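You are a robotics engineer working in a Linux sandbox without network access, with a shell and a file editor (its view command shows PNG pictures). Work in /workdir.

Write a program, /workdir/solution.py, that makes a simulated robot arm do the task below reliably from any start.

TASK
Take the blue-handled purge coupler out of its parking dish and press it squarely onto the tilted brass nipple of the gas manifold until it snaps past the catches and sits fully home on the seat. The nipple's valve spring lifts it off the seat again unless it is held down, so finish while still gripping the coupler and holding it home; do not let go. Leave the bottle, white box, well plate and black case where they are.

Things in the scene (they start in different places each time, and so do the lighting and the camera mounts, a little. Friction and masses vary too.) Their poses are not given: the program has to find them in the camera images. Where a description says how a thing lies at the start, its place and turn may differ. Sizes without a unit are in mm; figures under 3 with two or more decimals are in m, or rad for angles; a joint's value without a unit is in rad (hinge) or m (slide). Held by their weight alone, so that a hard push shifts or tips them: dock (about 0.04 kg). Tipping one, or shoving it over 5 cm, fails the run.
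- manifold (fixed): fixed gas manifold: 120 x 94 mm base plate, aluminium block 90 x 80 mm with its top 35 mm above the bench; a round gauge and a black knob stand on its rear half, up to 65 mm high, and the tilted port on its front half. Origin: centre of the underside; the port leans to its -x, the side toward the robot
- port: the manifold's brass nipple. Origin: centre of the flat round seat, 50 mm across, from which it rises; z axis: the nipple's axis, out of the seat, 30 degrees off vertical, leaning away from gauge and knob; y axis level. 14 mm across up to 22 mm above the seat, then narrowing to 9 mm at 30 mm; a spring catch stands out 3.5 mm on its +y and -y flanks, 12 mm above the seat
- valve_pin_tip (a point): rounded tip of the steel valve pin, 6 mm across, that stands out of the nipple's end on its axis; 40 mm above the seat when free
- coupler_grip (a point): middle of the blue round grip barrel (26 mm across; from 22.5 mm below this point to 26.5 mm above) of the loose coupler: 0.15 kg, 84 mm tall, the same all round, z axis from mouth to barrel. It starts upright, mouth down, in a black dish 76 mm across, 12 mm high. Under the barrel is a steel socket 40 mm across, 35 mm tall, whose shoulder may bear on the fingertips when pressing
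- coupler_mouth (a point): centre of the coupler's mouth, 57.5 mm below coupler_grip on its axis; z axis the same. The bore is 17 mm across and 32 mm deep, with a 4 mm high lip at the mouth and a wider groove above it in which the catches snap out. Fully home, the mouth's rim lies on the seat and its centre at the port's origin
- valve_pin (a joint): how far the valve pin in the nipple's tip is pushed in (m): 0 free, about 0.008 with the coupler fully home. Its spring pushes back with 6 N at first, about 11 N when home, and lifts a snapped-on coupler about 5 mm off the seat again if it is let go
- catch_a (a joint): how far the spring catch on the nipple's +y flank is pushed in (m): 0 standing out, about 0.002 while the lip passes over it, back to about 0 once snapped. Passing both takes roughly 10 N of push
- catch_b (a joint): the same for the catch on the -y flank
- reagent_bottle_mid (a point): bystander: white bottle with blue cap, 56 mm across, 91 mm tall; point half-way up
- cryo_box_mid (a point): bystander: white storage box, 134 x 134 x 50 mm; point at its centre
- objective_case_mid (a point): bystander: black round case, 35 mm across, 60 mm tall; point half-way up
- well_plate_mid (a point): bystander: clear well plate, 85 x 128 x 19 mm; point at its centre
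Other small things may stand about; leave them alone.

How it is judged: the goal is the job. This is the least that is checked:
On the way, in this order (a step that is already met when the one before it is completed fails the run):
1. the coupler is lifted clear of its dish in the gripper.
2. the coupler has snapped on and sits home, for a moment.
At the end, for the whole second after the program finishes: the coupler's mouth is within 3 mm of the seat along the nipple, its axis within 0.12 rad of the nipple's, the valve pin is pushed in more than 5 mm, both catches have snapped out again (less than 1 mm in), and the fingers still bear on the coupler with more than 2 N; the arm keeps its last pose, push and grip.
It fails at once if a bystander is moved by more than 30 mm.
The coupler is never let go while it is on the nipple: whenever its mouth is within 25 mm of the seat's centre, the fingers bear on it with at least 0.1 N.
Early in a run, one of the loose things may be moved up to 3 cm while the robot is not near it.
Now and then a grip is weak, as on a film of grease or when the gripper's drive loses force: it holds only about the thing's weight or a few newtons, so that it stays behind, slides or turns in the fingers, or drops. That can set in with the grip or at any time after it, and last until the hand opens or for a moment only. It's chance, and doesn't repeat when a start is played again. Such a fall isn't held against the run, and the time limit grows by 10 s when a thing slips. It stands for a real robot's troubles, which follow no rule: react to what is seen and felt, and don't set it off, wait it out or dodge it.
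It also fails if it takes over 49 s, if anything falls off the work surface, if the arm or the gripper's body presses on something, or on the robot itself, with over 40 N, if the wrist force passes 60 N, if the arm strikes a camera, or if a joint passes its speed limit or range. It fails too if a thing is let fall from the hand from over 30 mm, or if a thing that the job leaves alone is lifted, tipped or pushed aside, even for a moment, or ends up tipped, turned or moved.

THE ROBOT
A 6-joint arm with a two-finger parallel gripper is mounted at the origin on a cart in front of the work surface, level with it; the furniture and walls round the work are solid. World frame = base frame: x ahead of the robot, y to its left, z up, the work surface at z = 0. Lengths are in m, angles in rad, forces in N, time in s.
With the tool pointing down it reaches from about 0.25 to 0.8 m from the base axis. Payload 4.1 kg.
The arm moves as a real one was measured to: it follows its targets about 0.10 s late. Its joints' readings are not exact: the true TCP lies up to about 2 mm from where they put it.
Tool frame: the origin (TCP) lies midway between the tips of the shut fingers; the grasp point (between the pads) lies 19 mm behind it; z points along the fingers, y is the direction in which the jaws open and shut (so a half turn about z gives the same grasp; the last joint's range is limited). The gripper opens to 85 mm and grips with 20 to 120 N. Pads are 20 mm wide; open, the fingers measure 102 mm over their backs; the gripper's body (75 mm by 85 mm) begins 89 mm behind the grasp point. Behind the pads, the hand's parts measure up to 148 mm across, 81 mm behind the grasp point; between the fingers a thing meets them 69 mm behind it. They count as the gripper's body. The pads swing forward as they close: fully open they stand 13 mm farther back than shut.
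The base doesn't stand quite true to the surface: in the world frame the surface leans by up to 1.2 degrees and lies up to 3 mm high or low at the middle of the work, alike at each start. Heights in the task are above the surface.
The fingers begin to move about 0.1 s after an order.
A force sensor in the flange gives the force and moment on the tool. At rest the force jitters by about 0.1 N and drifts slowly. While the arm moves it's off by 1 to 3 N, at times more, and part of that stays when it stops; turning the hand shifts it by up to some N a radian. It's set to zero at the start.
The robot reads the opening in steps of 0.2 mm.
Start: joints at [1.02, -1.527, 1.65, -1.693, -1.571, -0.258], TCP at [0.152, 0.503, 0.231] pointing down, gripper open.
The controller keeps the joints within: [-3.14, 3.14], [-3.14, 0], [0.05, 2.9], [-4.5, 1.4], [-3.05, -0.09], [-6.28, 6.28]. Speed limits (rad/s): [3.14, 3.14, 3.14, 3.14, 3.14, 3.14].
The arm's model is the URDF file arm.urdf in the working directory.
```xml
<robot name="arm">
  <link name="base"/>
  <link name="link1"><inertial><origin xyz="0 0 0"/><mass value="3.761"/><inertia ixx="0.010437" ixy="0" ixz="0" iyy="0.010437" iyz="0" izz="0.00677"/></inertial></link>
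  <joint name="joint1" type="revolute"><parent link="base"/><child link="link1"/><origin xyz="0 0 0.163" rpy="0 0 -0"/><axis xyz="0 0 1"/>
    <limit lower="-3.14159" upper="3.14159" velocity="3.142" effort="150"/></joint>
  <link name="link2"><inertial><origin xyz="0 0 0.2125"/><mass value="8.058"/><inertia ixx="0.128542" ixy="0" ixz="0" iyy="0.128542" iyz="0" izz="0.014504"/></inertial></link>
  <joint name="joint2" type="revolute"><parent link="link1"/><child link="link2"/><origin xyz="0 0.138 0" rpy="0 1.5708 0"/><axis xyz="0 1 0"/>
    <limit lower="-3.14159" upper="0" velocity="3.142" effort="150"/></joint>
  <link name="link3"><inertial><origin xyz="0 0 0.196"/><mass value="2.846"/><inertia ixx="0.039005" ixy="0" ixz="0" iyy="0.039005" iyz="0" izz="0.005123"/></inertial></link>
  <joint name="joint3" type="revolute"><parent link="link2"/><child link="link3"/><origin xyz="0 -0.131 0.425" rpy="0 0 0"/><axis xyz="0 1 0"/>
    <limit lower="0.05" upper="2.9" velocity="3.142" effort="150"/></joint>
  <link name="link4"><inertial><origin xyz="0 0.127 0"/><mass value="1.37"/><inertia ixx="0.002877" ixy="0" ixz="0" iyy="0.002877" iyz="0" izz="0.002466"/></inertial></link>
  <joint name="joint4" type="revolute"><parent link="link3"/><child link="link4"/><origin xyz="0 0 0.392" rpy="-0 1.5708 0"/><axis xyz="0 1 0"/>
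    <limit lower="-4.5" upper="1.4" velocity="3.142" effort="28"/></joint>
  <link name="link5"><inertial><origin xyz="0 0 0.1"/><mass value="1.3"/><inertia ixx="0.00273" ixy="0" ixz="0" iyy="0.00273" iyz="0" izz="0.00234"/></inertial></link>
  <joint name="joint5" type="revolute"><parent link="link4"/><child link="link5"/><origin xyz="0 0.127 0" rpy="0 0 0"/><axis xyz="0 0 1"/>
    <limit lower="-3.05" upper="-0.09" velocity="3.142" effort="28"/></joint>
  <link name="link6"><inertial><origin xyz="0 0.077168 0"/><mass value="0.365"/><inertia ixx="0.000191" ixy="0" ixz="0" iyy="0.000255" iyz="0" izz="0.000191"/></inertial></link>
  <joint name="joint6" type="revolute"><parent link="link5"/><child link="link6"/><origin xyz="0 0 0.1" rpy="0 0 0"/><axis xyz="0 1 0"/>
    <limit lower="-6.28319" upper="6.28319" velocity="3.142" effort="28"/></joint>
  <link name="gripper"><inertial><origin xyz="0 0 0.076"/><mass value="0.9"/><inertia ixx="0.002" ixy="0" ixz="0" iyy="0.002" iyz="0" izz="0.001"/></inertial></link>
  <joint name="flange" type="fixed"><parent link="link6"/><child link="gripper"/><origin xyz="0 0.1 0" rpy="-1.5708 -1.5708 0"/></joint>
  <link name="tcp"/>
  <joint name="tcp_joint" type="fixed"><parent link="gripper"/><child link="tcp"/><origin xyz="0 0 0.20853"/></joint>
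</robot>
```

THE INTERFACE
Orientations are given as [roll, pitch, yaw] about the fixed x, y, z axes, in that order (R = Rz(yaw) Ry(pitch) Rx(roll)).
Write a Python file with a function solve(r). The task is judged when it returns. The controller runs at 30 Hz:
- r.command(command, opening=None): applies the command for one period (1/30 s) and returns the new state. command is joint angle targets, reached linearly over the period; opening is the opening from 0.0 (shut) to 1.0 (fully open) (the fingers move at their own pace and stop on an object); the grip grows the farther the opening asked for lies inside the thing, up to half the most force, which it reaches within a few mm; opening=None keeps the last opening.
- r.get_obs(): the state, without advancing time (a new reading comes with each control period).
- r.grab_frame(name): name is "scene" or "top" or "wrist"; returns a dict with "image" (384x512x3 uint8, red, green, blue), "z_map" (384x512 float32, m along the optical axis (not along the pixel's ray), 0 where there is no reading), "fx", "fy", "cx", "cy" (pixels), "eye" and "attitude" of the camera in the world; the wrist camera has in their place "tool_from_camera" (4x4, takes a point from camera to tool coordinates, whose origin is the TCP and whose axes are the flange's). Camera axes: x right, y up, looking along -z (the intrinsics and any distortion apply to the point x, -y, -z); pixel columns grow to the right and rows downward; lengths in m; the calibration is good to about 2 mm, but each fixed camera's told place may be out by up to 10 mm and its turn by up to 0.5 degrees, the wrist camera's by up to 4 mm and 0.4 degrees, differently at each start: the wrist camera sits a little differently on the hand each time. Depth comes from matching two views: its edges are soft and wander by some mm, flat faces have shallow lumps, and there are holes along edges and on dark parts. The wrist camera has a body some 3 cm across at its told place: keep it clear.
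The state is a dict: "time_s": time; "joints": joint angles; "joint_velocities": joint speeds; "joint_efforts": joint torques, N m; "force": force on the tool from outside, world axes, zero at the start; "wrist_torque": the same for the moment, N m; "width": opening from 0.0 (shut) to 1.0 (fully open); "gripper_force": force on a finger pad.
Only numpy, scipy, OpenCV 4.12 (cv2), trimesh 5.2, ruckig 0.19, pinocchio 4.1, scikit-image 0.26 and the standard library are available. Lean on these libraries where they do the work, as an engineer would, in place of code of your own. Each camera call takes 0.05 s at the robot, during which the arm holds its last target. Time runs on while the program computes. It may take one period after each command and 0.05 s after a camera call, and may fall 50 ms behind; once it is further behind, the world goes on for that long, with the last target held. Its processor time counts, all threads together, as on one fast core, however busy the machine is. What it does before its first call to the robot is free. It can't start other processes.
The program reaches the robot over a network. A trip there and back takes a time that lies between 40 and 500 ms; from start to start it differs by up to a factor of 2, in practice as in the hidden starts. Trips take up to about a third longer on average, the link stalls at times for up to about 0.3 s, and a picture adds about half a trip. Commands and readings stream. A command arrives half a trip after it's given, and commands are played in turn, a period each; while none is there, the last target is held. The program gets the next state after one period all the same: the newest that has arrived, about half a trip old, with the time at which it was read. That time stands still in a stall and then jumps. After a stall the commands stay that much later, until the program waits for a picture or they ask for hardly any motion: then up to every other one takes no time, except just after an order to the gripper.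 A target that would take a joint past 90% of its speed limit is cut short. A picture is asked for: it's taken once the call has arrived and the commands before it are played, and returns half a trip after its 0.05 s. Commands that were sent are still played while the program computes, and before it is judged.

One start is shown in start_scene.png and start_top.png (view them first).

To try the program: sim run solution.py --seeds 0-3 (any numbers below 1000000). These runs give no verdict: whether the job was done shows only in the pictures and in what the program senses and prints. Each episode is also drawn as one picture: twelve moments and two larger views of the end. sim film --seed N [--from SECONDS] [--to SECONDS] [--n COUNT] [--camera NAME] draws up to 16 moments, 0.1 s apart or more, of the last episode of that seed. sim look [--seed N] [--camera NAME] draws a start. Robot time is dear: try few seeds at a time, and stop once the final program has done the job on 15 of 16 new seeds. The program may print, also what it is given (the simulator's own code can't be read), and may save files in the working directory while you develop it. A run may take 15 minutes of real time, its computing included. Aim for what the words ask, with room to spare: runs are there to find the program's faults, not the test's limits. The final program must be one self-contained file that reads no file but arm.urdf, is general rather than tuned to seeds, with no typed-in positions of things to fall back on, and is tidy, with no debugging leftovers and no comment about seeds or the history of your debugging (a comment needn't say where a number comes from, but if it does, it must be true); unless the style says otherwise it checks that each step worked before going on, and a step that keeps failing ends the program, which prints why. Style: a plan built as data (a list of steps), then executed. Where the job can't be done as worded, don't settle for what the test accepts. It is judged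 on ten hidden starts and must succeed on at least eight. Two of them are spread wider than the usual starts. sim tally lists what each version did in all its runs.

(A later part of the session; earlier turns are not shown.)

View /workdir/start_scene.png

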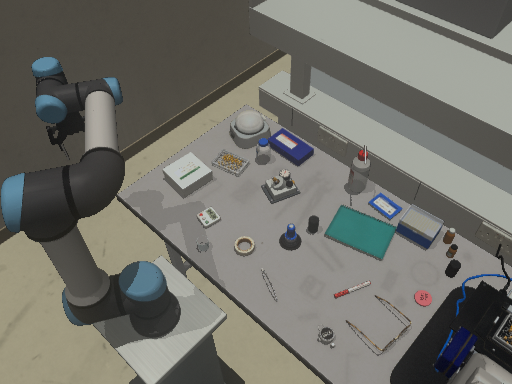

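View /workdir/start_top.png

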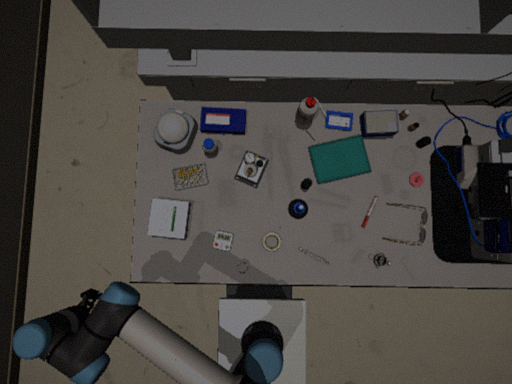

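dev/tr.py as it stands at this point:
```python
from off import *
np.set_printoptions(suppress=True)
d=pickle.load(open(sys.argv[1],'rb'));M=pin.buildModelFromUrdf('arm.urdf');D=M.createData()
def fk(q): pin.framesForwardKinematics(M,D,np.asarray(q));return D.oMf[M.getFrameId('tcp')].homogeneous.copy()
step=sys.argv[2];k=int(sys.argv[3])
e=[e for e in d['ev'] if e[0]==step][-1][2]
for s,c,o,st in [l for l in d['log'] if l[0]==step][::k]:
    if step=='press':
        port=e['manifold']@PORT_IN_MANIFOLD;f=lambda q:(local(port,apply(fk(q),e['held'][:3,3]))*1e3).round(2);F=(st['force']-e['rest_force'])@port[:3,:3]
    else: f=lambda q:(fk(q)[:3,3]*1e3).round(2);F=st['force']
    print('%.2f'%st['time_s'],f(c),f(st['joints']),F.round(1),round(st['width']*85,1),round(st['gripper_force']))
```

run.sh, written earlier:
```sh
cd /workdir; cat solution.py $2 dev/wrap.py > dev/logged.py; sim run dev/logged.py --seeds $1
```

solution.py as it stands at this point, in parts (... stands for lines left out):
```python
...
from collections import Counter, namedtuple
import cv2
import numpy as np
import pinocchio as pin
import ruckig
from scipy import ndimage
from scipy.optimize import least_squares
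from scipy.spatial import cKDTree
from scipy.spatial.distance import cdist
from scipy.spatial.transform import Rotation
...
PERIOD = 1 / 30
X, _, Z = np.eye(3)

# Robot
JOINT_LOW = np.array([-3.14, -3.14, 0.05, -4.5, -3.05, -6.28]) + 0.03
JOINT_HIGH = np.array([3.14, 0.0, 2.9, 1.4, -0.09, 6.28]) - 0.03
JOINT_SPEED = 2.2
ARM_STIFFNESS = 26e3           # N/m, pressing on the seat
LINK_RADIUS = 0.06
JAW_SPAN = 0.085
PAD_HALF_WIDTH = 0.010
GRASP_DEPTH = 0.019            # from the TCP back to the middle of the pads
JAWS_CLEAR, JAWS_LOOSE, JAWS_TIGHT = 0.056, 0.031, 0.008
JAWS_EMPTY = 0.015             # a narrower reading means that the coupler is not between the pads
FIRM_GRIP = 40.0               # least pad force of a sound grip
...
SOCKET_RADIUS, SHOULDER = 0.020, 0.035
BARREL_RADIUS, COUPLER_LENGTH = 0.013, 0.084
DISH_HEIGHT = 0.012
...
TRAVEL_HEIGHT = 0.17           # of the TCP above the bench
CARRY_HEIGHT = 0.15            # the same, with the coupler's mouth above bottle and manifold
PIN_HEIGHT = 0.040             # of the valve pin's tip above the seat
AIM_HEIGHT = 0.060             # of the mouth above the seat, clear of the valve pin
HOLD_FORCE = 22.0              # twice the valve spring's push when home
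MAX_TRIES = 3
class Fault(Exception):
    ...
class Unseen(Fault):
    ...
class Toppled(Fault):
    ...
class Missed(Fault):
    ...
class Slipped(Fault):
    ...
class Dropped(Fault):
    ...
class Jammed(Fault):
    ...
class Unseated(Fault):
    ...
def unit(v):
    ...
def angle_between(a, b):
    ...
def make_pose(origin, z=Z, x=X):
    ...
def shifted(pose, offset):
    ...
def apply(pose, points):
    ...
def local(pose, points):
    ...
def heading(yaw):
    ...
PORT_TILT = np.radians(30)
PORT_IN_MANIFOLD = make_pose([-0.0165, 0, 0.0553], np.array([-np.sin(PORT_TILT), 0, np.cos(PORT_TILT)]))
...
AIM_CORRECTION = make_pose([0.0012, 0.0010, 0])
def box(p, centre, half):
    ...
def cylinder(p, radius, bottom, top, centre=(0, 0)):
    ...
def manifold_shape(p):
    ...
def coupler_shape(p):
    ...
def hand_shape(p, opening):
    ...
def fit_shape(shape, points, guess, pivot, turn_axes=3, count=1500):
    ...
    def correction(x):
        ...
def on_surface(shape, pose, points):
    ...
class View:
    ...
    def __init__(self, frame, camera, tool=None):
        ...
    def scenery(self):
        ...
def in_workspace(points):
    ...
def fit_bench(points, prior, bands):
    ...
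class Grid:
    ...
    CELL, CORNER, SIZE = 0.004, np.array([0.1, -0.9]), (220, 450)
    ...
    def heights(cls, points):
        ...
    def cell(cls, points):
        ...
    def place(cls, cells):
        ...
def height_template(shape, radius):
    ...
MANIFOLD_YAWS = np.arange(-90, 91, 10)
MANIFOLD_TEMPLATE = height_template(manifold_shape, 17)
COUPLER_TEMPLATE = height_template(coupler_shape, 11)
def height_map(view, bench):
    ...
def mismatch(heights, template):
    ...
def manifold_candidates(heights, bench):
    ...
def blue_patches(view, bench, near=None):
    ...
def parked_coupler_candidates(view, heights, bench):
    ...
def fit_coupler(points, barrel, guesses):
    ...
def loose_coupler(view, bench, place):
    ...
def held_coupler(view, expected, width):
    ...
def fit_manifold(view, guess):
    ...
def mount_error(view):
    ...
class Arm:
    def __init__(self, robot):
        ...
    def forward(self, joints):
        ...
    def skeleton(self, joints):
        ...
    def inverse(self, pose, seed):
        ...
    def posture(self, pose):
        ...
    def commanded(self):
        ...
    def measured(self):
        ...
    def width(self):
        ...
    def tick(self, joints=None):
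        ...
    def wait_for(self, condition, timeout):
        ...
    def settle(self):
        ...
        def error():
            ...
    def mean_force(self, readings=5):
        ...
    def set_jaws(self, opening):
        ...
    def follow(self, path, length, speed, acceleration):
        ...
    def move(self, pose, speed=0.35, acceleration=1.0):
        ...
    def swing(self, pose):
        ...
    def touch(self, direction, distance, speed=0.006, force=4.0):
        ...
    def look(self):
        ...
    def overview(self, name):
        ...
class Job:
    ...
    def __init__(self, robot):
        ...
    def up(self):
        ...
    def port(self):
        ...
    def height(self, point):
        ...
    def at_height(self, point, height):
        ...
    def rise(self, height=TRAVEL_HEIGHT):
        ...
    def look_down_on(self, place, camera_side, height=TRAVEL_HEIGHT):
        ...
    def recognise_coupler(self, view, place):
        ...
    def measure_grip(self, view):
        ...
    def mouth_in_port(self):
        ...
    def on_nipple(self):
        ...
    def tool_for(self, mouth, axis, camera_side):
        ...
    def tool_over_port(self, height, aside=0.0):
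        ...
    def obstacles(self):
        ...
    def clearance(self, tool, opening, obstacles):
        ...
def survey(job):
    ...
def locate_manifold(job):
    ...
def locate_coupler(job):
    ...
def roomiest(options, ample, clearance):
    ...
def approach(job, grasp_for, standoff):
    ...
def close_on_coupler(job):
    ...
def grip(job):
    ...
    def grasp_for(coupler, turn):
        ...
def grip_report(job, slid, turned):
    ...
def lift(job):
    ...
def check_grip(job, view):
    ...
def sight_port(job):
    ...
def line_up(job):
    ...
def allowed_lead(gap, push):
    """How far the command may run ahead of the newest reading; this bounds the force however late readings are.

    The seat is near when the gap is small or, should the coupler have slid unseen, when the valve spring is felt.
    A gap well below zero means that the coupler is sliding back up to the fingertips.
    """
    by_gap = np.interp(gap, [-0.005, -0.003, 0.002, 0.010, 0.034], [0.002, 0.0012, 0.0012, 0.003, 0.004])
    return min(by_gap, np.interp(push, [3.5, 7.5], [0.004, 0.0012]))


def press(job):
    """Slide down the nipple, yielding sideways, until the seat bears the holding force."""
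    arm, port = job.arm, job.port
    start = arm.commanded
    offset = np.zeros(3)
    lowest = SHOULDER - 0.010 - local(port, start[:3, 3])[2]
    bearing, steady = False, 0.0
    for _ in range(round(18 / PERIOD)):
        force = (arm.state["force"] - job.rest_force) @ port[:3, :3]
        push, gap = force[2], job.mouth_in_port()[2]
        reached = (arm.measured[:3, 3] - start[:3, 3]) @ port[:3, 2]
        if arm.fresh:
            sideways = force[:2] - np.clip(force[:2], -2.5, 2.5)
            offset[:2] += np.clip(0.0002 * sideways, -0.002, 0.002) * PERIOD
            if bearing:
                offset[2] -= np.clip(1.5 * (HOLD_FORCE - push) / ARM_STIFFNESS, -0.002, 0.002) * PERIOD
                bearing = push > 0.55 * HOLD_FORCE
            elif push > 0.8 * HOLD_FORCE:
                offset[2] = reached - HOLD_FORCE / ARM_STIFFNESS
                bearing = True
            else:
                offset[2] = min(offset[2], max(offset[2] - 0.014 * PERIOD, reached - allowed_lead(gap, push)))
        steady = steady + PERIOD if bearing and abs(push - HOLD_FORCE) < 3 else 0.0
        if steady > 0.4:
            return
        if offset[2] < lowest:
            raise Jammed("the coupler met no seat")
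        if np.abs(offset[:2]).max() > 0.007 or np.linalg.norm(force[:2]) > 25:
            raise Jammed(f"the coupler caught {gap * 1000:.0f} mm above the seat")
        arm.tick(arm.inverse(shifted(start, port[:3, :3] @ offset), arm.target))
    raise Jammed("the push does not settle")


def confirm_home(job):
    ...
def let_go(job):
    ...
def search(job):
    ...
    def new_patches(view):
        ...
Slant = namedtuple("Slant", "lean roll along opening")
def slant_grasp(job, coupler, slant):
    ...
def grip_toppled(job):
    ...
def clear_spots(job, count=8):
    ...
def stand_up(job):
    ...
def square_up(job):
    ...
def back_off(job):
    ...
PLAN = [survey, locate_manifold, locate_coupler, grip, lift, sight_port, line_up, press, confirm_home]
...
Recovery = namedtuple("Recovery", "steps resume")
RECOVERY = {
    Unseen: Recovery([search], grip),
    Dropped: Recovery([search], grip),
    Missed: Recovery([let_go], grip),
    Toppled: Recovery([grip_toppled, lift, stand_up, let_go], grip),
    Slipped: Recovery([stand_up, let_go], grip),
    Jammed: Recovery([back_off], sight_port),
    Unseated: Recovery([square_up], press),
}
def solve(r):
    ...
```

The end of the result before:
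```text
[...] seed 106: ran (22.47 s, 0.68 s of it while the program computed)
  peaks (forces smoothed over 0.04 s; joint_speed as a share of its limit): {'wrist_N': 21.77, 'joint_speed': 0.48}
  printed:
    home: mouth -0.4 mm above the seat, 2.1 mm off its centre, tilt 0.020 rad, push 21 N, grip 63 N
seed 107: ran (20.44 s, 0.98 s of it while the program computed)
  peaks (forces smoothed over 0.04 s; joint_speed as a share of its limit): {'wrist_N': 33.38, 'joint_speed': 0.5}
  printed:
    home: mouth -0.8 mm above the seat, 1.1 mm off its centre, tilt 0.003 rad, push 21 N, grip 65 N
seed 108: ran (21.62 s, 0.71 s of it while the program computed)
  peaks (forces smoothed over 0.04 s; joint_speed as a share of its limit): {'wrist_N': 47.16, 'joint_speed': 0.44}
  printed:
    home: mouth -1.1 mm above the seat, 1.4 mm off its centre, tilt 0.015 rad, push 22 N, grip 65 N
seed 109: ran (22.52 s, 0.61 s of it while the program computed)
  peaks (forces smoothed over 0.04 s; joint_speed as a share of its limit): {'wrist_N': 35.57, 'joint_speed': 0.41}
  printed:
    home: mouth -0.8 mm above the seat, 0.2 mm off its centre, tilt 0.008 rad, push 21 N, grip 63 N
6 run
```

```bash
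cd /workdir; sh dev/run.sh 108 | tee dev/o.txt; f=$(grep -o 'dev/logs/[0-9]*.pkl' dev/o.txt); python dev/tr.py $f press 1 | tail -75 | head -60;  python dev/tr.py $f grip 1 | tail -42
```

```text
seed 108: ran (22.62 s, 0.86 s of it while the program computed)
  peaks (forces smoothed over 0.04 s; joint_speed as a share of its limit): {'wrist_N': 47.59, 'joint_speed': 0.44}
  printed:
    home: mouth -0.9 mm above the seat, 0.1 mm off its centre, tilt 0.008 rad, push 22 N, grip 66 N
    1 s later: F [-2.1  0.9 22.1] grip 65.6 w 23.3
    survey 0.6 locate_manifold 2.6 locate_coupler 4.5 grip 8.7 lift 10.2 sight_port 12.2 line_up 13.9 press 19.2 confirm_home 20.2
    dev/logs/24202516.pkl cam [-2.2 -0.4  0. ] man (array([0.497, 0.02 ]), -8) held (array([ 0.7, -0.7, 35.2]), array([-0.012,  0.009]))
seed 108 drawn, picture: /workdir/pics/film_43_108.png
1 run
16.78 [1.2  1.   5.72] [0.84 1.12 7.78] [-1.   1.2  1.5] 23.3 61
16.81 [1.2  1.   5.28] [0.87 1.12 7.46] [-1.1  0.9  1.4] 23.3 61
16.85 [1.2  1.   5.03] [0.8  1.13 6.93] [-1.2  1.1  1.1] 23.3 61
16.88 [1.2  1.   4.62] [0.81 1.13 6.53] [-2.5  1.3  6.7] 23.3 62
16.92 [1.2  1.   4.62] [0.9  1.11 6.19] [-2.6  1.5  7.1] 23.3 62
16.95 [1.2  1.   4.62] [0.85 1.14 5.84] [-2.7  1.3  6.4] 23.3 62
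16.98 [1.2  1.   4.15] [0.89 1.13 5.59] [-2.7  1.3  6.5] 23.3 62
17.02 [1.2  1.   3.69] [0.88 1.12 5.15] [-2.3  1.4  5.9] 23.3 62
17.05 [1.2  1.   3.24] [0.9  1.12 4.9 ] [-2.3  1.5  5.6] 23.3 62
17.07 [1.2  1.   3.04] [0.92 1.12 4.77] [-2.   1.3  5.7] 23.3 62
17.11 [1.2  1.   2.95] [0.9  1.13 4.57] [-2.5  1.6  5.8] 23.3 62
17.14 [1.2  1.   2.79] [0.87 1.14 4.29] [-2.2  1.7  5.7] 23.3 62
17.18 [1.2  1.   2.58] [0.9  1.12 3.87] [-1.9  1.3  5.8] 23.3 62
17.21 [1.2  1.   2.25] [1.   1.14 3.64] [-1.7  1.1  5.5] 23.3 62
17.24 [1.2  1.   2.07] [1.06 1.1  3.35] [-1.5  1.1  6.3] 23.3 62
17.28 [1.2  1.   1.84] [1.07 1.13 3.1 ] [-1.8  1.3  6.8] 23.3 62
17.32 [1.2  1.   1.65] [1.1  1.13 2.91] [-1.5  1.3  7.3] 23.3 62
17.35 [1.2  1.   1.58] [1.11 1.12 2.71] [-1.8  1.1  8. ] 23.3 62
17.38 [1.2  1.   1.51] [1.13 1.14 2.54] [-1.9  1.1  8. ] 23.3 63
17.42 [1.2  1.   1.34] [1.14 1.12 2.26] [-1.7  1.1  8.6] 23.3 63
17.45 [1.2  1.   1.06] [1.14 1.12 2.05] [-1.8  1.1  8.7] 23.3 63
17.48 [1.2  1.   0.85] [1.21 1.11 1.93] [-1.7  1.1  8.6] 23.3 63
17.52 [1.2  1.   0.73] [1.19 1.11 1.77] [-1.6  0.8  9.1] 23.3 63
17.54 [1.2  1.   0.57] [1.19 1.09 1.66] [-1.5  0.8  9.1] 23.3 63
17.58 [1.2  1.   0.46] [1.25 1.12 1.5 ] [-1.8  1.1  9.1] 23.3 63
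17.62 [1.2 1.  0.3] [1.18 1.09 1.27] [-2.1  1.2  9.1] 23.3 63
17.64 [1.2  1.   0.07] [1.21 1.08 1.14] [-1.6  1.2  9.4] 23.3 63
17.68 [ 1.2   1.   -0.06] [1.23 1.09 0.98] [-2.   1.4  9.4] 23.3 63
17.71 [ 1.2   1.   -0.22] [1.2  1.1  0.82] [-2.   1.   9.7] 23.3 63
17.75 [ 1.2   1.   -0.38] [1.21 1.1  0.63] [-2.   0.9  9.8] 23.3 63
17.77 [ 1.2   1.   -0.57] [1.25 1.12 0.52] [-1.8  1.2 10. ] 23.3 63
17.82 [ 1.2   1.   -0.68] [1.21 1.09 0.3 ] [-2.   1.3 10.1] 23.3 63
17.85 [ 1.2  1.  -0.9] [1.23 1.1  0.13] [-1.6  1.5 10.4] 23.3 63
17.88 [ 1.2   1.   -1.07] [1.21 1.1  0.01] [-2.   1.3 10.3] 23.3 63
17.92 [ 1.2   1.   -1.19] [ 1.2   1.07 -0.19] [-1.7  1.6 10.5] 23.3 63
17.95 [ 1.2   1.   -1.39] [ 1.24  1.09 -0.34] [-2.   1.4 10.7] 23.3 63
17.98 [ 1.2   1.   -1.54] [ 1.16  1.07 -0.53] [-1.7  1.1 10.8] 23.3 63
18.02 [ 1.2   1.   -1.73] [ 1.21  1.12 -0.67] [-1.9  1.2 11. ] 23.3 63
18.05 [ 1.2   1.   -1.87] [ 1.23  1.1  -0.84] [-2.6  0.9 13.3] 23.3 64
18.08 [ 1.19  1.   -2.04] [ 1.35  1.05 -0.94] [-4.4 -0.1 21.8] 23.3 65
18.11 [ 1.18  1.   -1.78] [ 1.52  1.03 -0.97] [-4.1  0.3 24.9] 23.3 66
18.14 [ 1.17  1.   -1.78] [ 1.73  1.02 -1.02] [-5.5 -0.2 31.8] 23.3 68
18.18 [ 1.15  1.   -1.76] [ 1.9   0.99 -1.09] [-9.3 -0.2 43.1] 23.3 70
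18.21 [ 1.11  1.   -1.72] [ 1.94  0.98 -1.14] [-11.5  -0.6  50. ] 23.3 72
18.25 [ 1.05  1.   -1.66] [ 2.01  0.99 -1.13] [-11.8  -0.7  50. ] 23.3 72
18.28 [ 0.98  1.   -1.61] [ 2.01  1.   -1.11] [-10.3  -0.4  45.5] 23.3 71
18.31 [ 0.93  1.   -1.56] [ 1.98  1.03 -1.1 ] [-10.   -0.7  43.5] 23.3 70
18.34 [ 0.88  1.   -1.52] [ 1.97  1.03 -1.07] [-9.3 -0.5 40.8] 23.3 70
18.38 [ 0.84  1.   -1.49] [ 1.93  1.03 -1.06] [-7.2 -0.2 36. ] 23.3 69
18.41 [ 0.81  1.   -1.46] [ 1.91  1.04 -1.04] [-6.6  0.1 33.8] 23.3 68
18.45 [ 0.78  1.   -1.44] [ 1.87  1.02 -1.02] [-4.6  0.2 28.8] 23.3 67
18.48 [ 0.76  1.   -1.42] [ 1.84  1.04 -1.  ] [-3.7  0.2 25.8] 23.3 66
18.51 [ 0.76  1.   -1.42] [ 1.8   1.06 -0.99] [-1.9  0.5 23.1] 23.3 66
18.55 [ 0.76  1.   -1.41] [ 1.76  1.07 -0.98] [-1.9  0.7 21.5] 23.3 65
18.57 [ 0.76  1.   -1.41] [ 1.72  1.04 -0.97] [-1.7  0.8 20.1] 23.3 65
18.62 [ 0.76  1.   -1.42] [ 1.69  1.04 -0.95] [-1.3  0.8 19.1] 23.3 65
18.64 [ 0.76  1.   -1.43] [ 1.67  1.05 -0.96] [-1.   0.7 18.4] 23.3 65
18.68 [ 0.76  1.   -1.43] [ 1.62  1.05 -0.97] [-0.9  0.9 18.3] 23.3 65
18.72 [ 0.76  1.   -1.44] [ 1.61  1.05 -0.96] [-0.6  0.7 18.1] 23.3 65
18.75 [ 0.76  1.   -1.45] [ 1.67  1.04 -0.94] [-0.8  0.9 18.6] 23.3 65
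7.16 [ 358.54 -339.03   39.51] [ 358.55 -339.05   40.52] [-0.2 -0.2  0.5] 31.0 0
7.18 [ 358.55 -339.03   39.31] [ 358.53 -339.03   40.36] [-0.1 -0.3  0.7] 31.0 0
7.22 [ 358.55 -339.03   39.11] [ 358.52 -339.03   40.08] [ 0.3 -0.2  0.4] 31.0 0
7.25 [ 358.56 -339.03   38.91] [ 358.52 -339.03   39.92] [ 0.3 -0.5  0.2] 31.0 0
7.29 [ 358.56 -339.03   38.71] [ 358.55 -339.     39.69] [0.4 0.1 0.5] 31.0 0
7.33 [ 358.56 -339.03   38.51] [ 358.54 -339.03   39.49] [0.3 0.  0.3] 31.0 0
7.36 [ 358.57 -339.03   38.31] [ 358.56 -339.04   39.3 ] [ 0.3 -0.   0.9] 31.0 0
7.38 [ 358.57 -339.03   38.11] [ 358.53 -339.02   39.14] [ 0.3 -0.1  0.4] 31.0 0
7.42 [ 358.57 -339.03   37.91] [ 358.57 -339.01   38.93] [ 0.2 -0.1  0.4] 31.0 0
7.45 [ 358.58 -339.03   37.71] [ 358.55 -339.06   38.75] [ 0.2 -0.2 -0. ] 31.0 0
7.48 [ 358.58 -339.03   37.51] [ 358.59 -339.04   38.56] [-0.1 -0.1  0. ] 31.0 0
7.53 [ 358.58 -339.03   37.31] [ 358.56 -339.02   38.28] [-0.3 -0.1  0.3] 31.0 0
7.55 [ 358.59 -339.03   37.11] [ 358.58 -339.05   38.18] [0.  0.  0.6] 31.0 0
7.58 [ 358.59 -339.03   36.91] [ 358.57 -339.01   37.92] [-0.2 -0.2  0.2] 31.0 0
7.62 [ 358.59 -339.03   36.71] [ 358.61 -339.08   37.76] [-0.9  1.2  6.2] 31.0 3
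7.66 [ 358.58 -339.03   37.76] [ 358.66 -339.18   37.69] [-1.3  1.6  8.7] 31.0 4
7.69 [ 358.58 -339.03   37.76] [ 358.76 -339.27   37.66] [-1.6  1.9 11.6] 31.0 6
7.72 [ 358.58 -339.03   37.76] [ 358.79 -339.37   37.61] [-2.   2.3 14.3] 31.0 7
7.75 [ 358.58 -339.03   37.76] [ 358.82 -339.42   37.66] [-1.5  1.8 12.2] 31.0 6
7.78 [ 358.58 -339.03   37.76] [ 358.76 -339.3    37.75] [-0.1 -0.7  2.9] 31.0 1
7.83 [ 358.58 -339.03   37.76] [ 358.71 -339.22   37.82] [ 0.2 -0.4  0.7] 31.0 0
7.86 [ 358.58 -339.03   37.76] [ 358.63 -339.16   37.82] [ 0.  -0.6  0.3] 31.0 0
7.89 [ 358.58 -339.03   37.76] [ 358.67 -339.19   37.89] [-1.4  0.1  7.7] 28.9 4
7.92 [ 358.58 -339.03   37.76] [ 358.8  -339.36   38.1 ] [-0.8  0.4 10.7] 25.7 7
7.96 [ 358.58 -339.03   37.76] [ 358.92 -339.51   38.38] [-1.1  2.  14.6] 23.3 65
7.99 [ 358.58 -339.03   37.76] [ 358.95 -339.56   38.47] [-0.2  0.6  9.8] 23.3 62
8.03 [ 358.58 -339.03   37.76] [ 358.92 -339.54   38.43] [-0.4  0.7  9.8] 23.3 62
8.05 [ 358.58 -339.03   37.76] [ 358.92 -339.55   38.45] [0.1 0.6 9.9] 23.3 62
8.08 [ 358.58 -339.03   37.76] [ 358.93 -339.56   38.43] [-0.1  0.5  9.8] 23.3 62
8.12 [ 358.58 -339.03   37.76] [ 358.92 -339.55   38.44] [ 0.1  0.5 10. ] 23.3 62
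8.15 [ 358.58 -339.03   37.76] [ 358.93 -339.57   38.47] [ 0.2  0.5 10. ] 23.3 62
8.18 [ 358.58 -339.03   37.76] [ 358.92 -339.55   38.45] [-0.   0.7  9.8] 23.3 62
8.22 [ 358.58 -339.03   37.76] [ 358.92 -339.53   38.43] [-0.   0.6  9.8] 23.3 62
8.25 [ 358.58 -339.03   37.76] [ 358.94 -339.55   38.44] [0.1 0.7 9.7] 23.3 62
8.29 [ 358.58 -339.03   37.76] [ 358.91 -339.55   38.45] [-0.1  0.4  9.9] 23.3 62
8.32 [ 358.58 -339.03   37.76] [ 358.92 -339.54   38.44] [0.  0.6 9.7] 23.3 62
8.35 [ 358.58 -339.03   37.76] [ 358.94 -339.55   38.47] [-0.1  0.2  9.8] 23.3 62
8.38 [ 358.58 -339.03   37.76] [ 358.92 -339.55   38.44] [-0.1  0.5  9.6] 23.3 62
8.43 [ 358.58 -339.03   37.76] [ 358.92 -339.57   38.48] [-0.1  0.3  9.8] 23.3 62
8.45 [ 358.58 -339.03   37.76] [ 358.91 -339.56   38.44] [0.  0.3 9.7] 23.3 62
8.48 [ 358.58 -339.03   37.76] [ 358.93 -339.54   38.44] [-0.2  0.6  9.6] 23.3 62
8.68 [ 358.58 -339.03   37.76] [ 358.89 -339.53   38.42] [-0.   0.3  9.7] 23.3 62
```

```bash
cd /workdir; python - <<'E'
exec(open('dev/ed.py').read())
rep("ARM_STIFFNESS = 26e3           # N/m, pressing on the seat","ARM_STIFFNESS = 32e3           # N/m, typical when pressing on the seat")
rep("[-0.005, -0.003, 0.002, 0.010, 0.034], [0.002, 0.0012, 0.0012, 0.003, 0.004])","[-0.005, -0.003, 0.0005, 0.002, 0.010, 0.034], [0.002, 0.0007, 0.0007, 0.0012, 0.003, 0.004])")
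rep("[3.5, 7.5], [0.004, 0.0012]))","[3.5, 7.5, 10], [0.004, 0.0012, 0.0008]))")
rep("                offset[2] = min(offset[2], max(offset[2] - 0.014 * PERIOD, reached - allowed_lead(gap, push)))",
"""                advance = offset[2] - reached + allowed_lead(gap, push)
                offset[2] -= np.clip(advance, 0.0003 * PERIOD, 0.014 * PERIOD)""")
rep("1.5 * (HOLD_FORCE - push)","1.7 * (HOLD_FORCE - push)")
save()
E
awk 'length>120{print FNR}' solution.py; sim run solution.py --seeds 108 | grep -v drawn;  sim run solution.py --seeds 200-203 | grep -v drawn
```

```text
847
seed 108: ran (21.35 s, 0.53 s of it while the program computed)
  peaks (forces smoothed over 0.04 s; joint_speed as a share of its limit): {'wrist_N': 30.02, 'joint_speed': 0.44}
  printed:
    home: mouth -0.9 mm above the seat, 1.2 mm off its centre, tilt 0.013 rad, push 21 N, grip 65 N
1 run
seed 200: ran (20.07 s, 0.55 s of it while the program computed)
  peaks (forces smoothed over 0.04 s; joint_speed as a share of its limit): {'wrist_N': 20.34, 'joint_speed': 0.55}
  printed:
    home: mouth -0.3 mm above the seat, 0.2 mm off its centre, tilt 0.010 rad, push 21 N, grip 63 N
seed 201: ran (23.45 s, 0.68 s of it while the program computed)
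  peaks (forces smoothed over 0.04 s; joint_speed as a share of its limit): {'wrist_N': 22.33, 'joint_speed': 0.43}
  printed:
    home: mouth -0.8 mm above the seat, 1.2 mm off its centre, tilt 0.012 rad, push 21 N, grip 63 N
seed 202: ran (22.11 s, 0.76 s of it while the program computed)
  peaks (forces smoothed over 0.04 s; joint_speed as a share of its limit): {'wrist_N': 32.13, 'joint_speed': 0.49}
  printed:
    home: mouth -0.4 mm above the seat, 0.4 mm off its centre, tilt 0.004 rad, push 21 N, grip 63 N
seed 203: ran (22.2 s, 0.63 s of it while the program computed)
  peaks (forces smoothed over 0.04 s; joint_speed as a share of its limit): {'wrist_N': 21.15, 'joint_speed': 0.42}
  printed:
    home: mouth -0.7 mm above the seat, 0.9 mm off its centre, tilt 0.012 rad, push 22 N, grip 64 N
4 run
```

```bash
cd /workdir; sim run solution.py --seeds 204-209 | grep -v drawn
```

```text
seed 204: ran (22.26 s, 0.57 s of it while the program computed)
  peaks (forces smoothed over 0.04 s; joint_speed as a share of its limit): {'wrist_N': 20.24, 'joint_speed': 0.37}
  printed:
    home: mouth -0.5 mm above the seat, 1.6 mm off its centre, tilt 0.017 rad, push 21 N, grip 63 N
seed 205: ran (23.21 s, 0.54 s of it while the program computed)
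  peaks (forces smoothed over 0.04 s; joint_speed as a share of its limit): {'wrist_N': 20.18, 'joint_speed': 0.41}
  printed:
    home: mouth -0.7 mm above the seat, 0.9 mm off its centre, tilt 0.004 rad, push 21 N, grip 67 N
seed 206: ran (21.39 s, 0.61 s of it while the program computed)
  peaks (forces smoothed over 0.04 s; joint_speed as a share of its limit): {'wrist_N': 21.3, 'joint_speed': 0.41}
  printed:
    home: mouth -1.4 mm above the seat, 0.9 mm off its centre, tilt 0.006 rad, push 22 N, grip 64 N
seed 207: ran (22.88 s, 0.49 s of it while the program computed)
  peaks (forces smoothed over 0.04 s; joint_speed as a share of its limit): {'wrist_N': 31.75, 'joint_speed': 0.5}
  printed:
    home: mouth -1.1 mm above the seat, 0.9 mm off its centre, tilt 0.001 rad, push 21 N, grip 64 N
seed 208: ran (23.47 s, 0.42 s of it while the program computed)
  peaks (forces smoothed over 0.04 s; joint_speed as a share of its limit): {'wrist_N': 23.94, 'joint_speed': 0.47}
  printed:
    home: mouth -0.8 mm above the seat, 0.3 mm off its centre, tilt 0.015 rad, push 22 N, grip 65 N
seed 209: ran (23.05 s, 0.55 s of it while the program computed)
  peaks (forces smoothed over 0.04 s; joint_speed as a share of its limit): {'wrist_N': 20.42, 'joint_speed': 0.41}
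  printed:
    home: mouth -1.0 mm above the seat, 1.0 mm off its centre, tilt 0.007 rad, push 21 N, grip 63 N
6 run
```

```bash
cd /workdir; sim run solution.py --seeds 210-215 | grep -v drawn; python - <<'E'
import cv2,glob,numpy as np
ims=[]
for s in range(200,216):
    im=cv2.imread(glob.glob(f'pics/film_*_{s}.png')[0])
    a=im[780:1080,150:480].copy();cv2.putText(a,str(s),(5,20),0,.7,(0,0,255),2)
    ims.append(a)
cv2.imwrite('dev/ends.png',np.vstack([np.hstack(ims[i:i+4]) for i in range(0,16,4)]))
ims=[]
for s in range(200,216):
    im=cv2.imread(glob.glob(f'pics/film_*_{s}.png')[0]);ims.append(np.hstack([im[55:205,70:270],im[505:655,970:1170]]))
cv2.imwrite('dev/se.png',cv2.resize(np.vstack([np.hstack(ims[i:i+3]) for i in range(0,15,3)]+[np.hstack([ims[15],0*ims[0],0*ims[0]])]),None,fx=1.6,fy=1.6,interpolation=cv2.INTER_CUBIC))
E
sim tally
```

```text
seed 210: ran (24.54 s, 0.68 s of it while the program computed)
  peaks (forces smoothed over 0.04 s; joint_speed as a share of its limit): {'wrist_N': 19.41, 'joint_speed': 0.4}
  printed:
    home: mouth -0.8 mm above the seat, 0.9 mm off its centre, tilt 0.007 rad, push 21 N, grip 64 N
seed 211: ran (21.89 s, 0.64 s of it while the program computed)
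  peaks (forces smoothed over 0.04 s; joint_speed as a share of its limit): {'wrist_N': 22.9, 'joint_speed': 0.5}
  printed:
    home: mouth -0.2 mm above the seat, 0.5 mm off its centre, tilt 0.003 rad, push 21 N, grip 64 N
seed 212: ran (22.49 s, 0.59 s of it while the program computed)
  peaks (forces smoothed over 0.04 s; joint_speed as a share of its limit): {'wrist_N': 27.63, 'joint_speed': 0.57}
  printed:
    home: mouth -0.2 mm above the seat, 1.1 mm off its centre, tilt 0.010 rad, push 21 N, grip 65 N
seed 213: ran (22.63 s, 0.88 s of it while the program computed)
  peaks (forces smoothed over 0.04 s; joint_speed as a share of its limit): {'wrist_N': 18.86, 'joint_speed': 0.39}
  printed:
    home: mouth -0.4 mm above the seat, 0.7 mm off its centre, tilt 0.005 rad, push 21 N, grip 64 N
seed 214: ran (23.11 s, 0.49 s of it while the program computed)
  peaks (forces smoothed over 0.04 s; joint_speed as a share of its limit): {'wrist_N': 26.68, 'joint_speed': 0.6}
  printed:
    home: mouth -0.0 mm above the seat, 0.9 mm off its centre, tilt 0.004 rad, push 21 N, grip 63 N
seed 215: ran (20.16 s, 0.49 s of it while the program computed)
  peaks (forces smoothed over 0.04 s; joint_speed as a share of its limit): {'wrist_N': 20.07, 'joint_speed': 0.5}
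  printed:
    home: mouth 0.4 mm above the seat, 0.8 mm off its centre, tilt 0.007 rad, push 21 N, grip 64 N
6 run
versions 1-6: 11 runs
version 7, dev/logged.py: 4 runs, on seeds 2-5; peak wrist force 26 N, highest fall 0 mm, largest shift of a thing to be left alone 2 mm
version 8, dev/logged.py: 4 runs, on seeds 2-5; peak wrist force 27 N, highest fall 0 mm, largest shift of a thing to be left alone 2 mm
version 9, dev/logged.py: 4 runs, on seeds 6-9; peak wrist force 24 N, highest fall 93 mm, largest shift of a thing to be left alone 1 mm
version 10, dev/logged.py: 4 runs, on seeds 7-10; peak wrist force 27 N, highest fall 94 mm, largest shift of a thing to be left alone 1 mm
version 11, dev/logged.py: 1 runs, on seeds 11; peak wrist force 30 N, highest fall 0 mm, largest shift of a thing to be left alone 1 mm
version 12, dev/logged.py: 1 runs, on seeds 12; peak wrist force 12 N, highest fall 0 mm, largest shift of a thing to be left alone 0 mm
version 13, dev/logged.py: 1 runs, on seeds 13; peak wrist force 25 N, highest fall 0 mm, largest shift of a thing to be left alone 0 mm
version 14, dev/logged.py: 1 runs, on seeds 11; peak wrist force 30 N, highest fall 0 mm, largest shift of a thing to be left alone 1 mm
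version 15, dev/logged.py: 1 runs, on seeds 12; peak wrist force 26 N, highest fall 1 mm, largest shift of a thing to be left alone 0 mm
version 16, solution.py: 10 runs, on seeds 100-109; peak wrist force 47 N, highest fall 0 mm, largest shift of a thing to be left alone 2 mm
version 17, dev/logged.py: 1 runs, on seeds 108; peak wrist force 48 N, highest fall 0 mm, largest shift of a thing to be left alone 0 mm
version 18, solution.py as it stands: 17 runs, on seeds 108,200-215; peak wrist force 32 N, highest fall 0 mm, largest shift of a thing to be left alone 1 mm
```

View /workdir/dev/ends.png

View /workdir/dev/se.png

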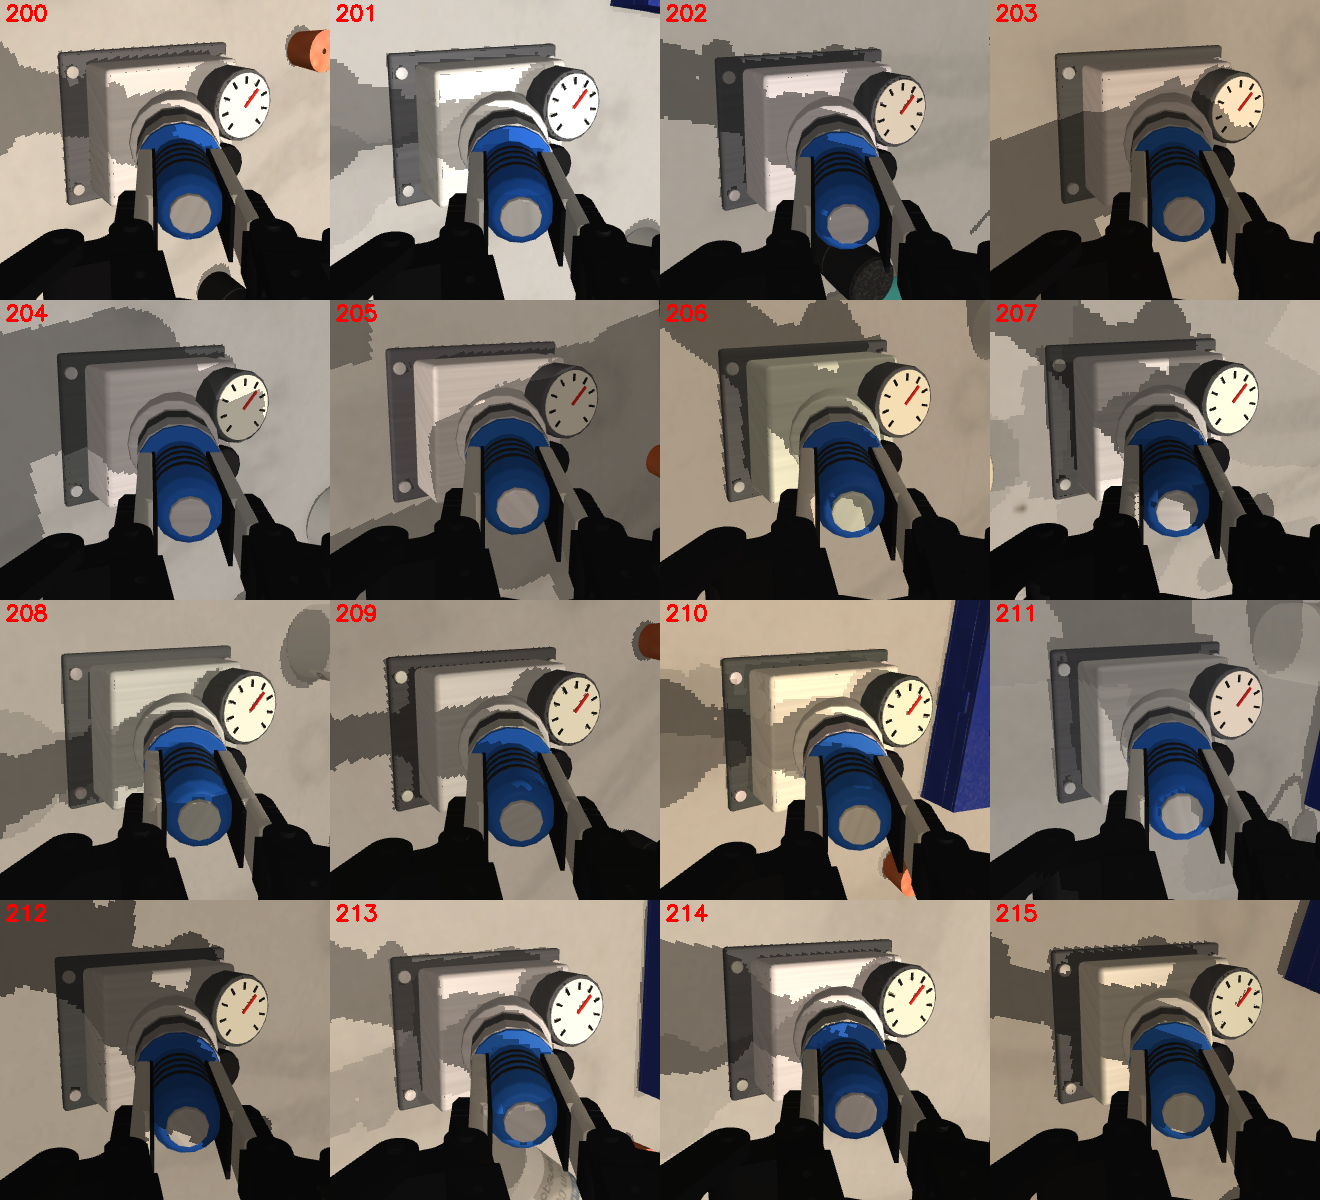

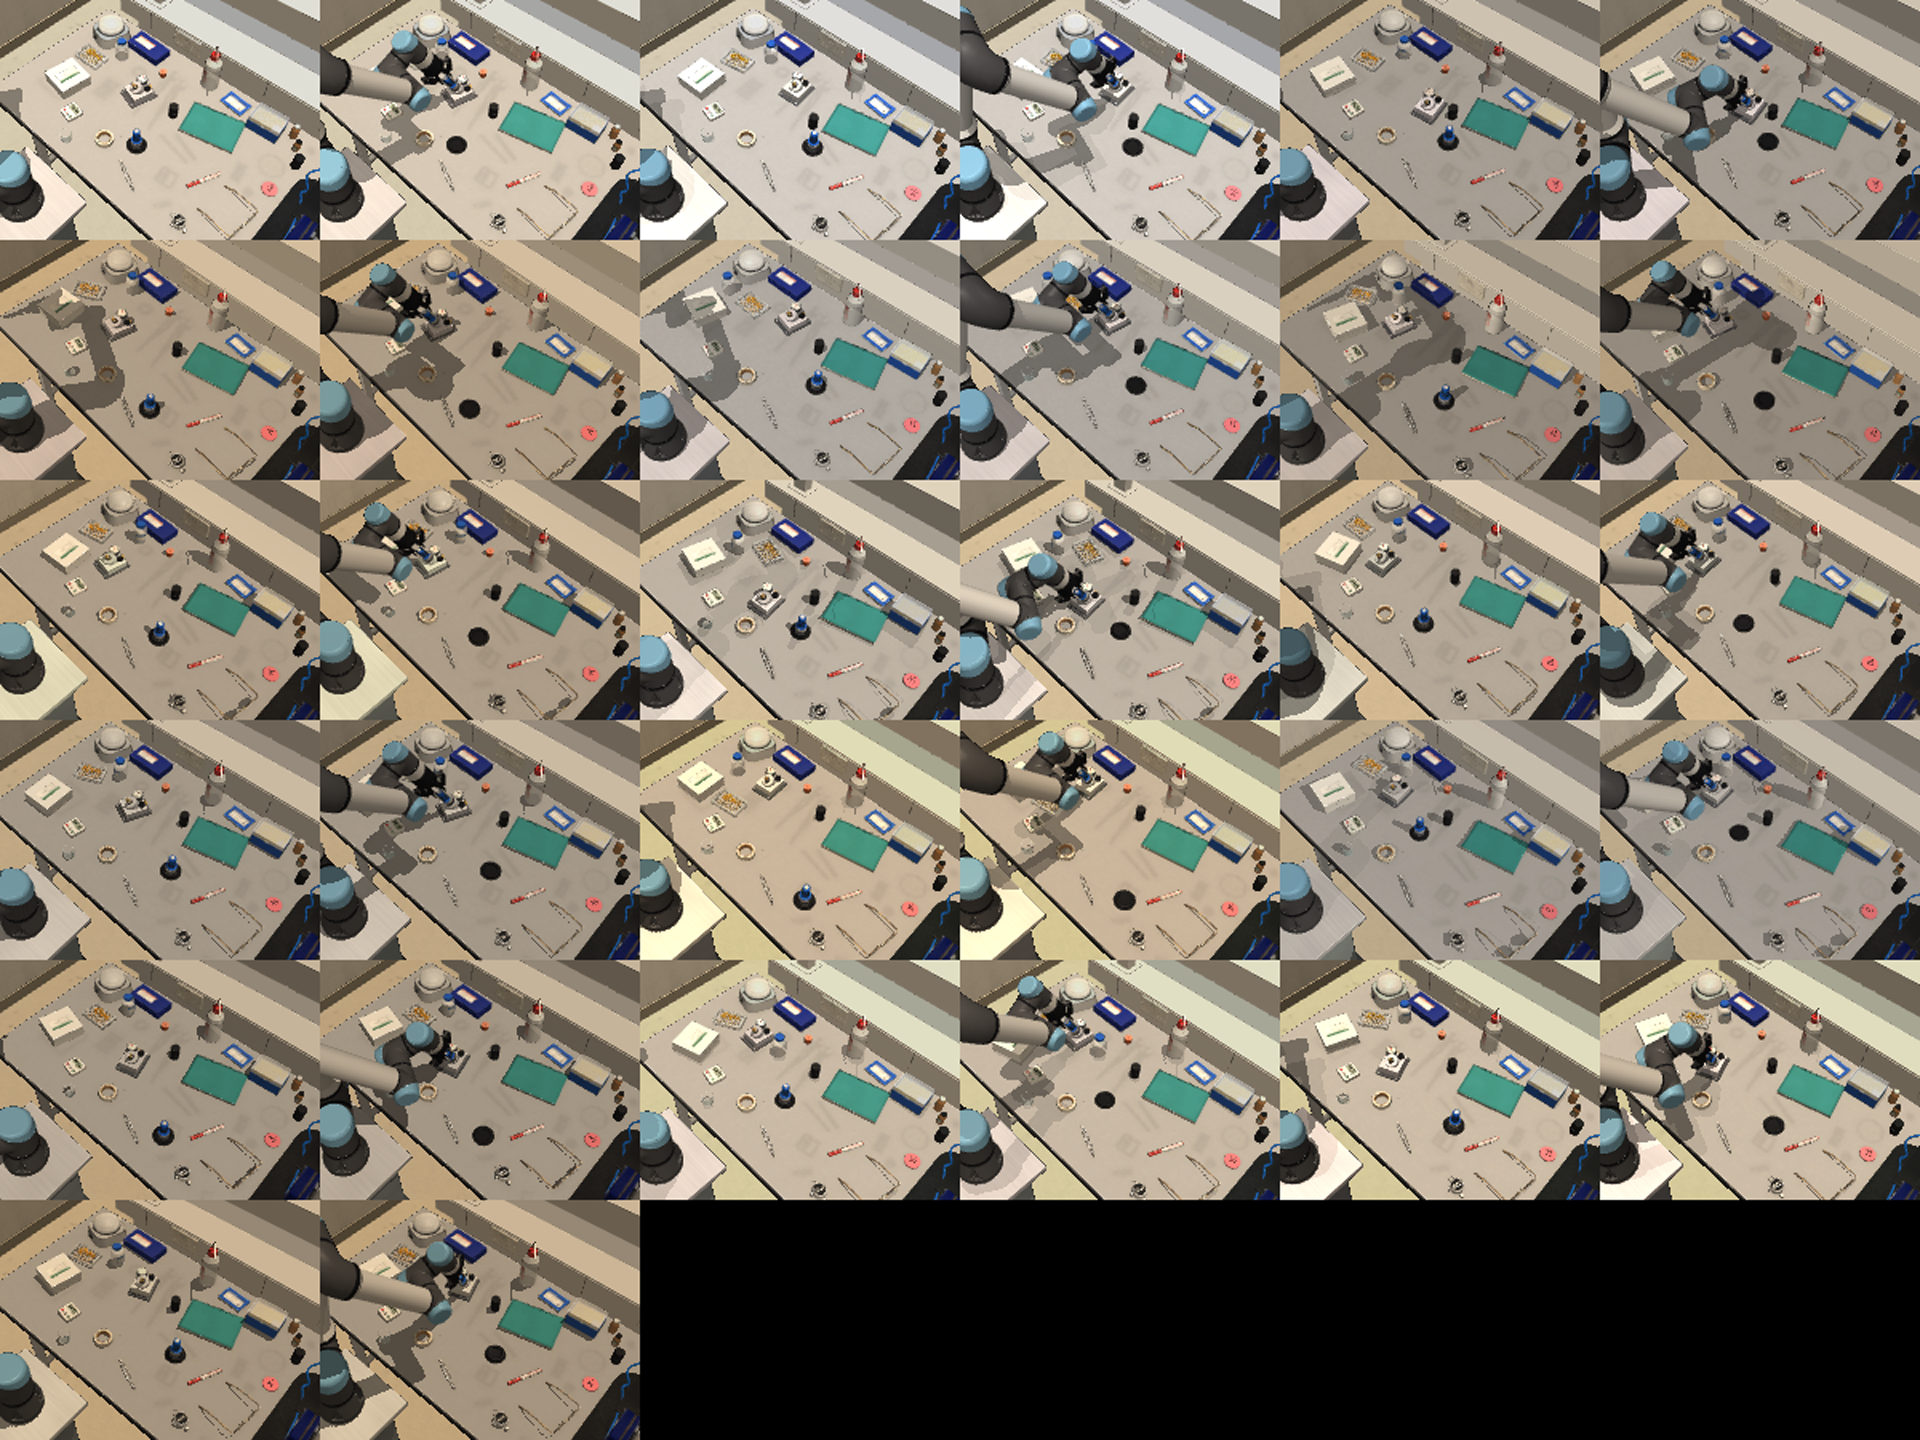

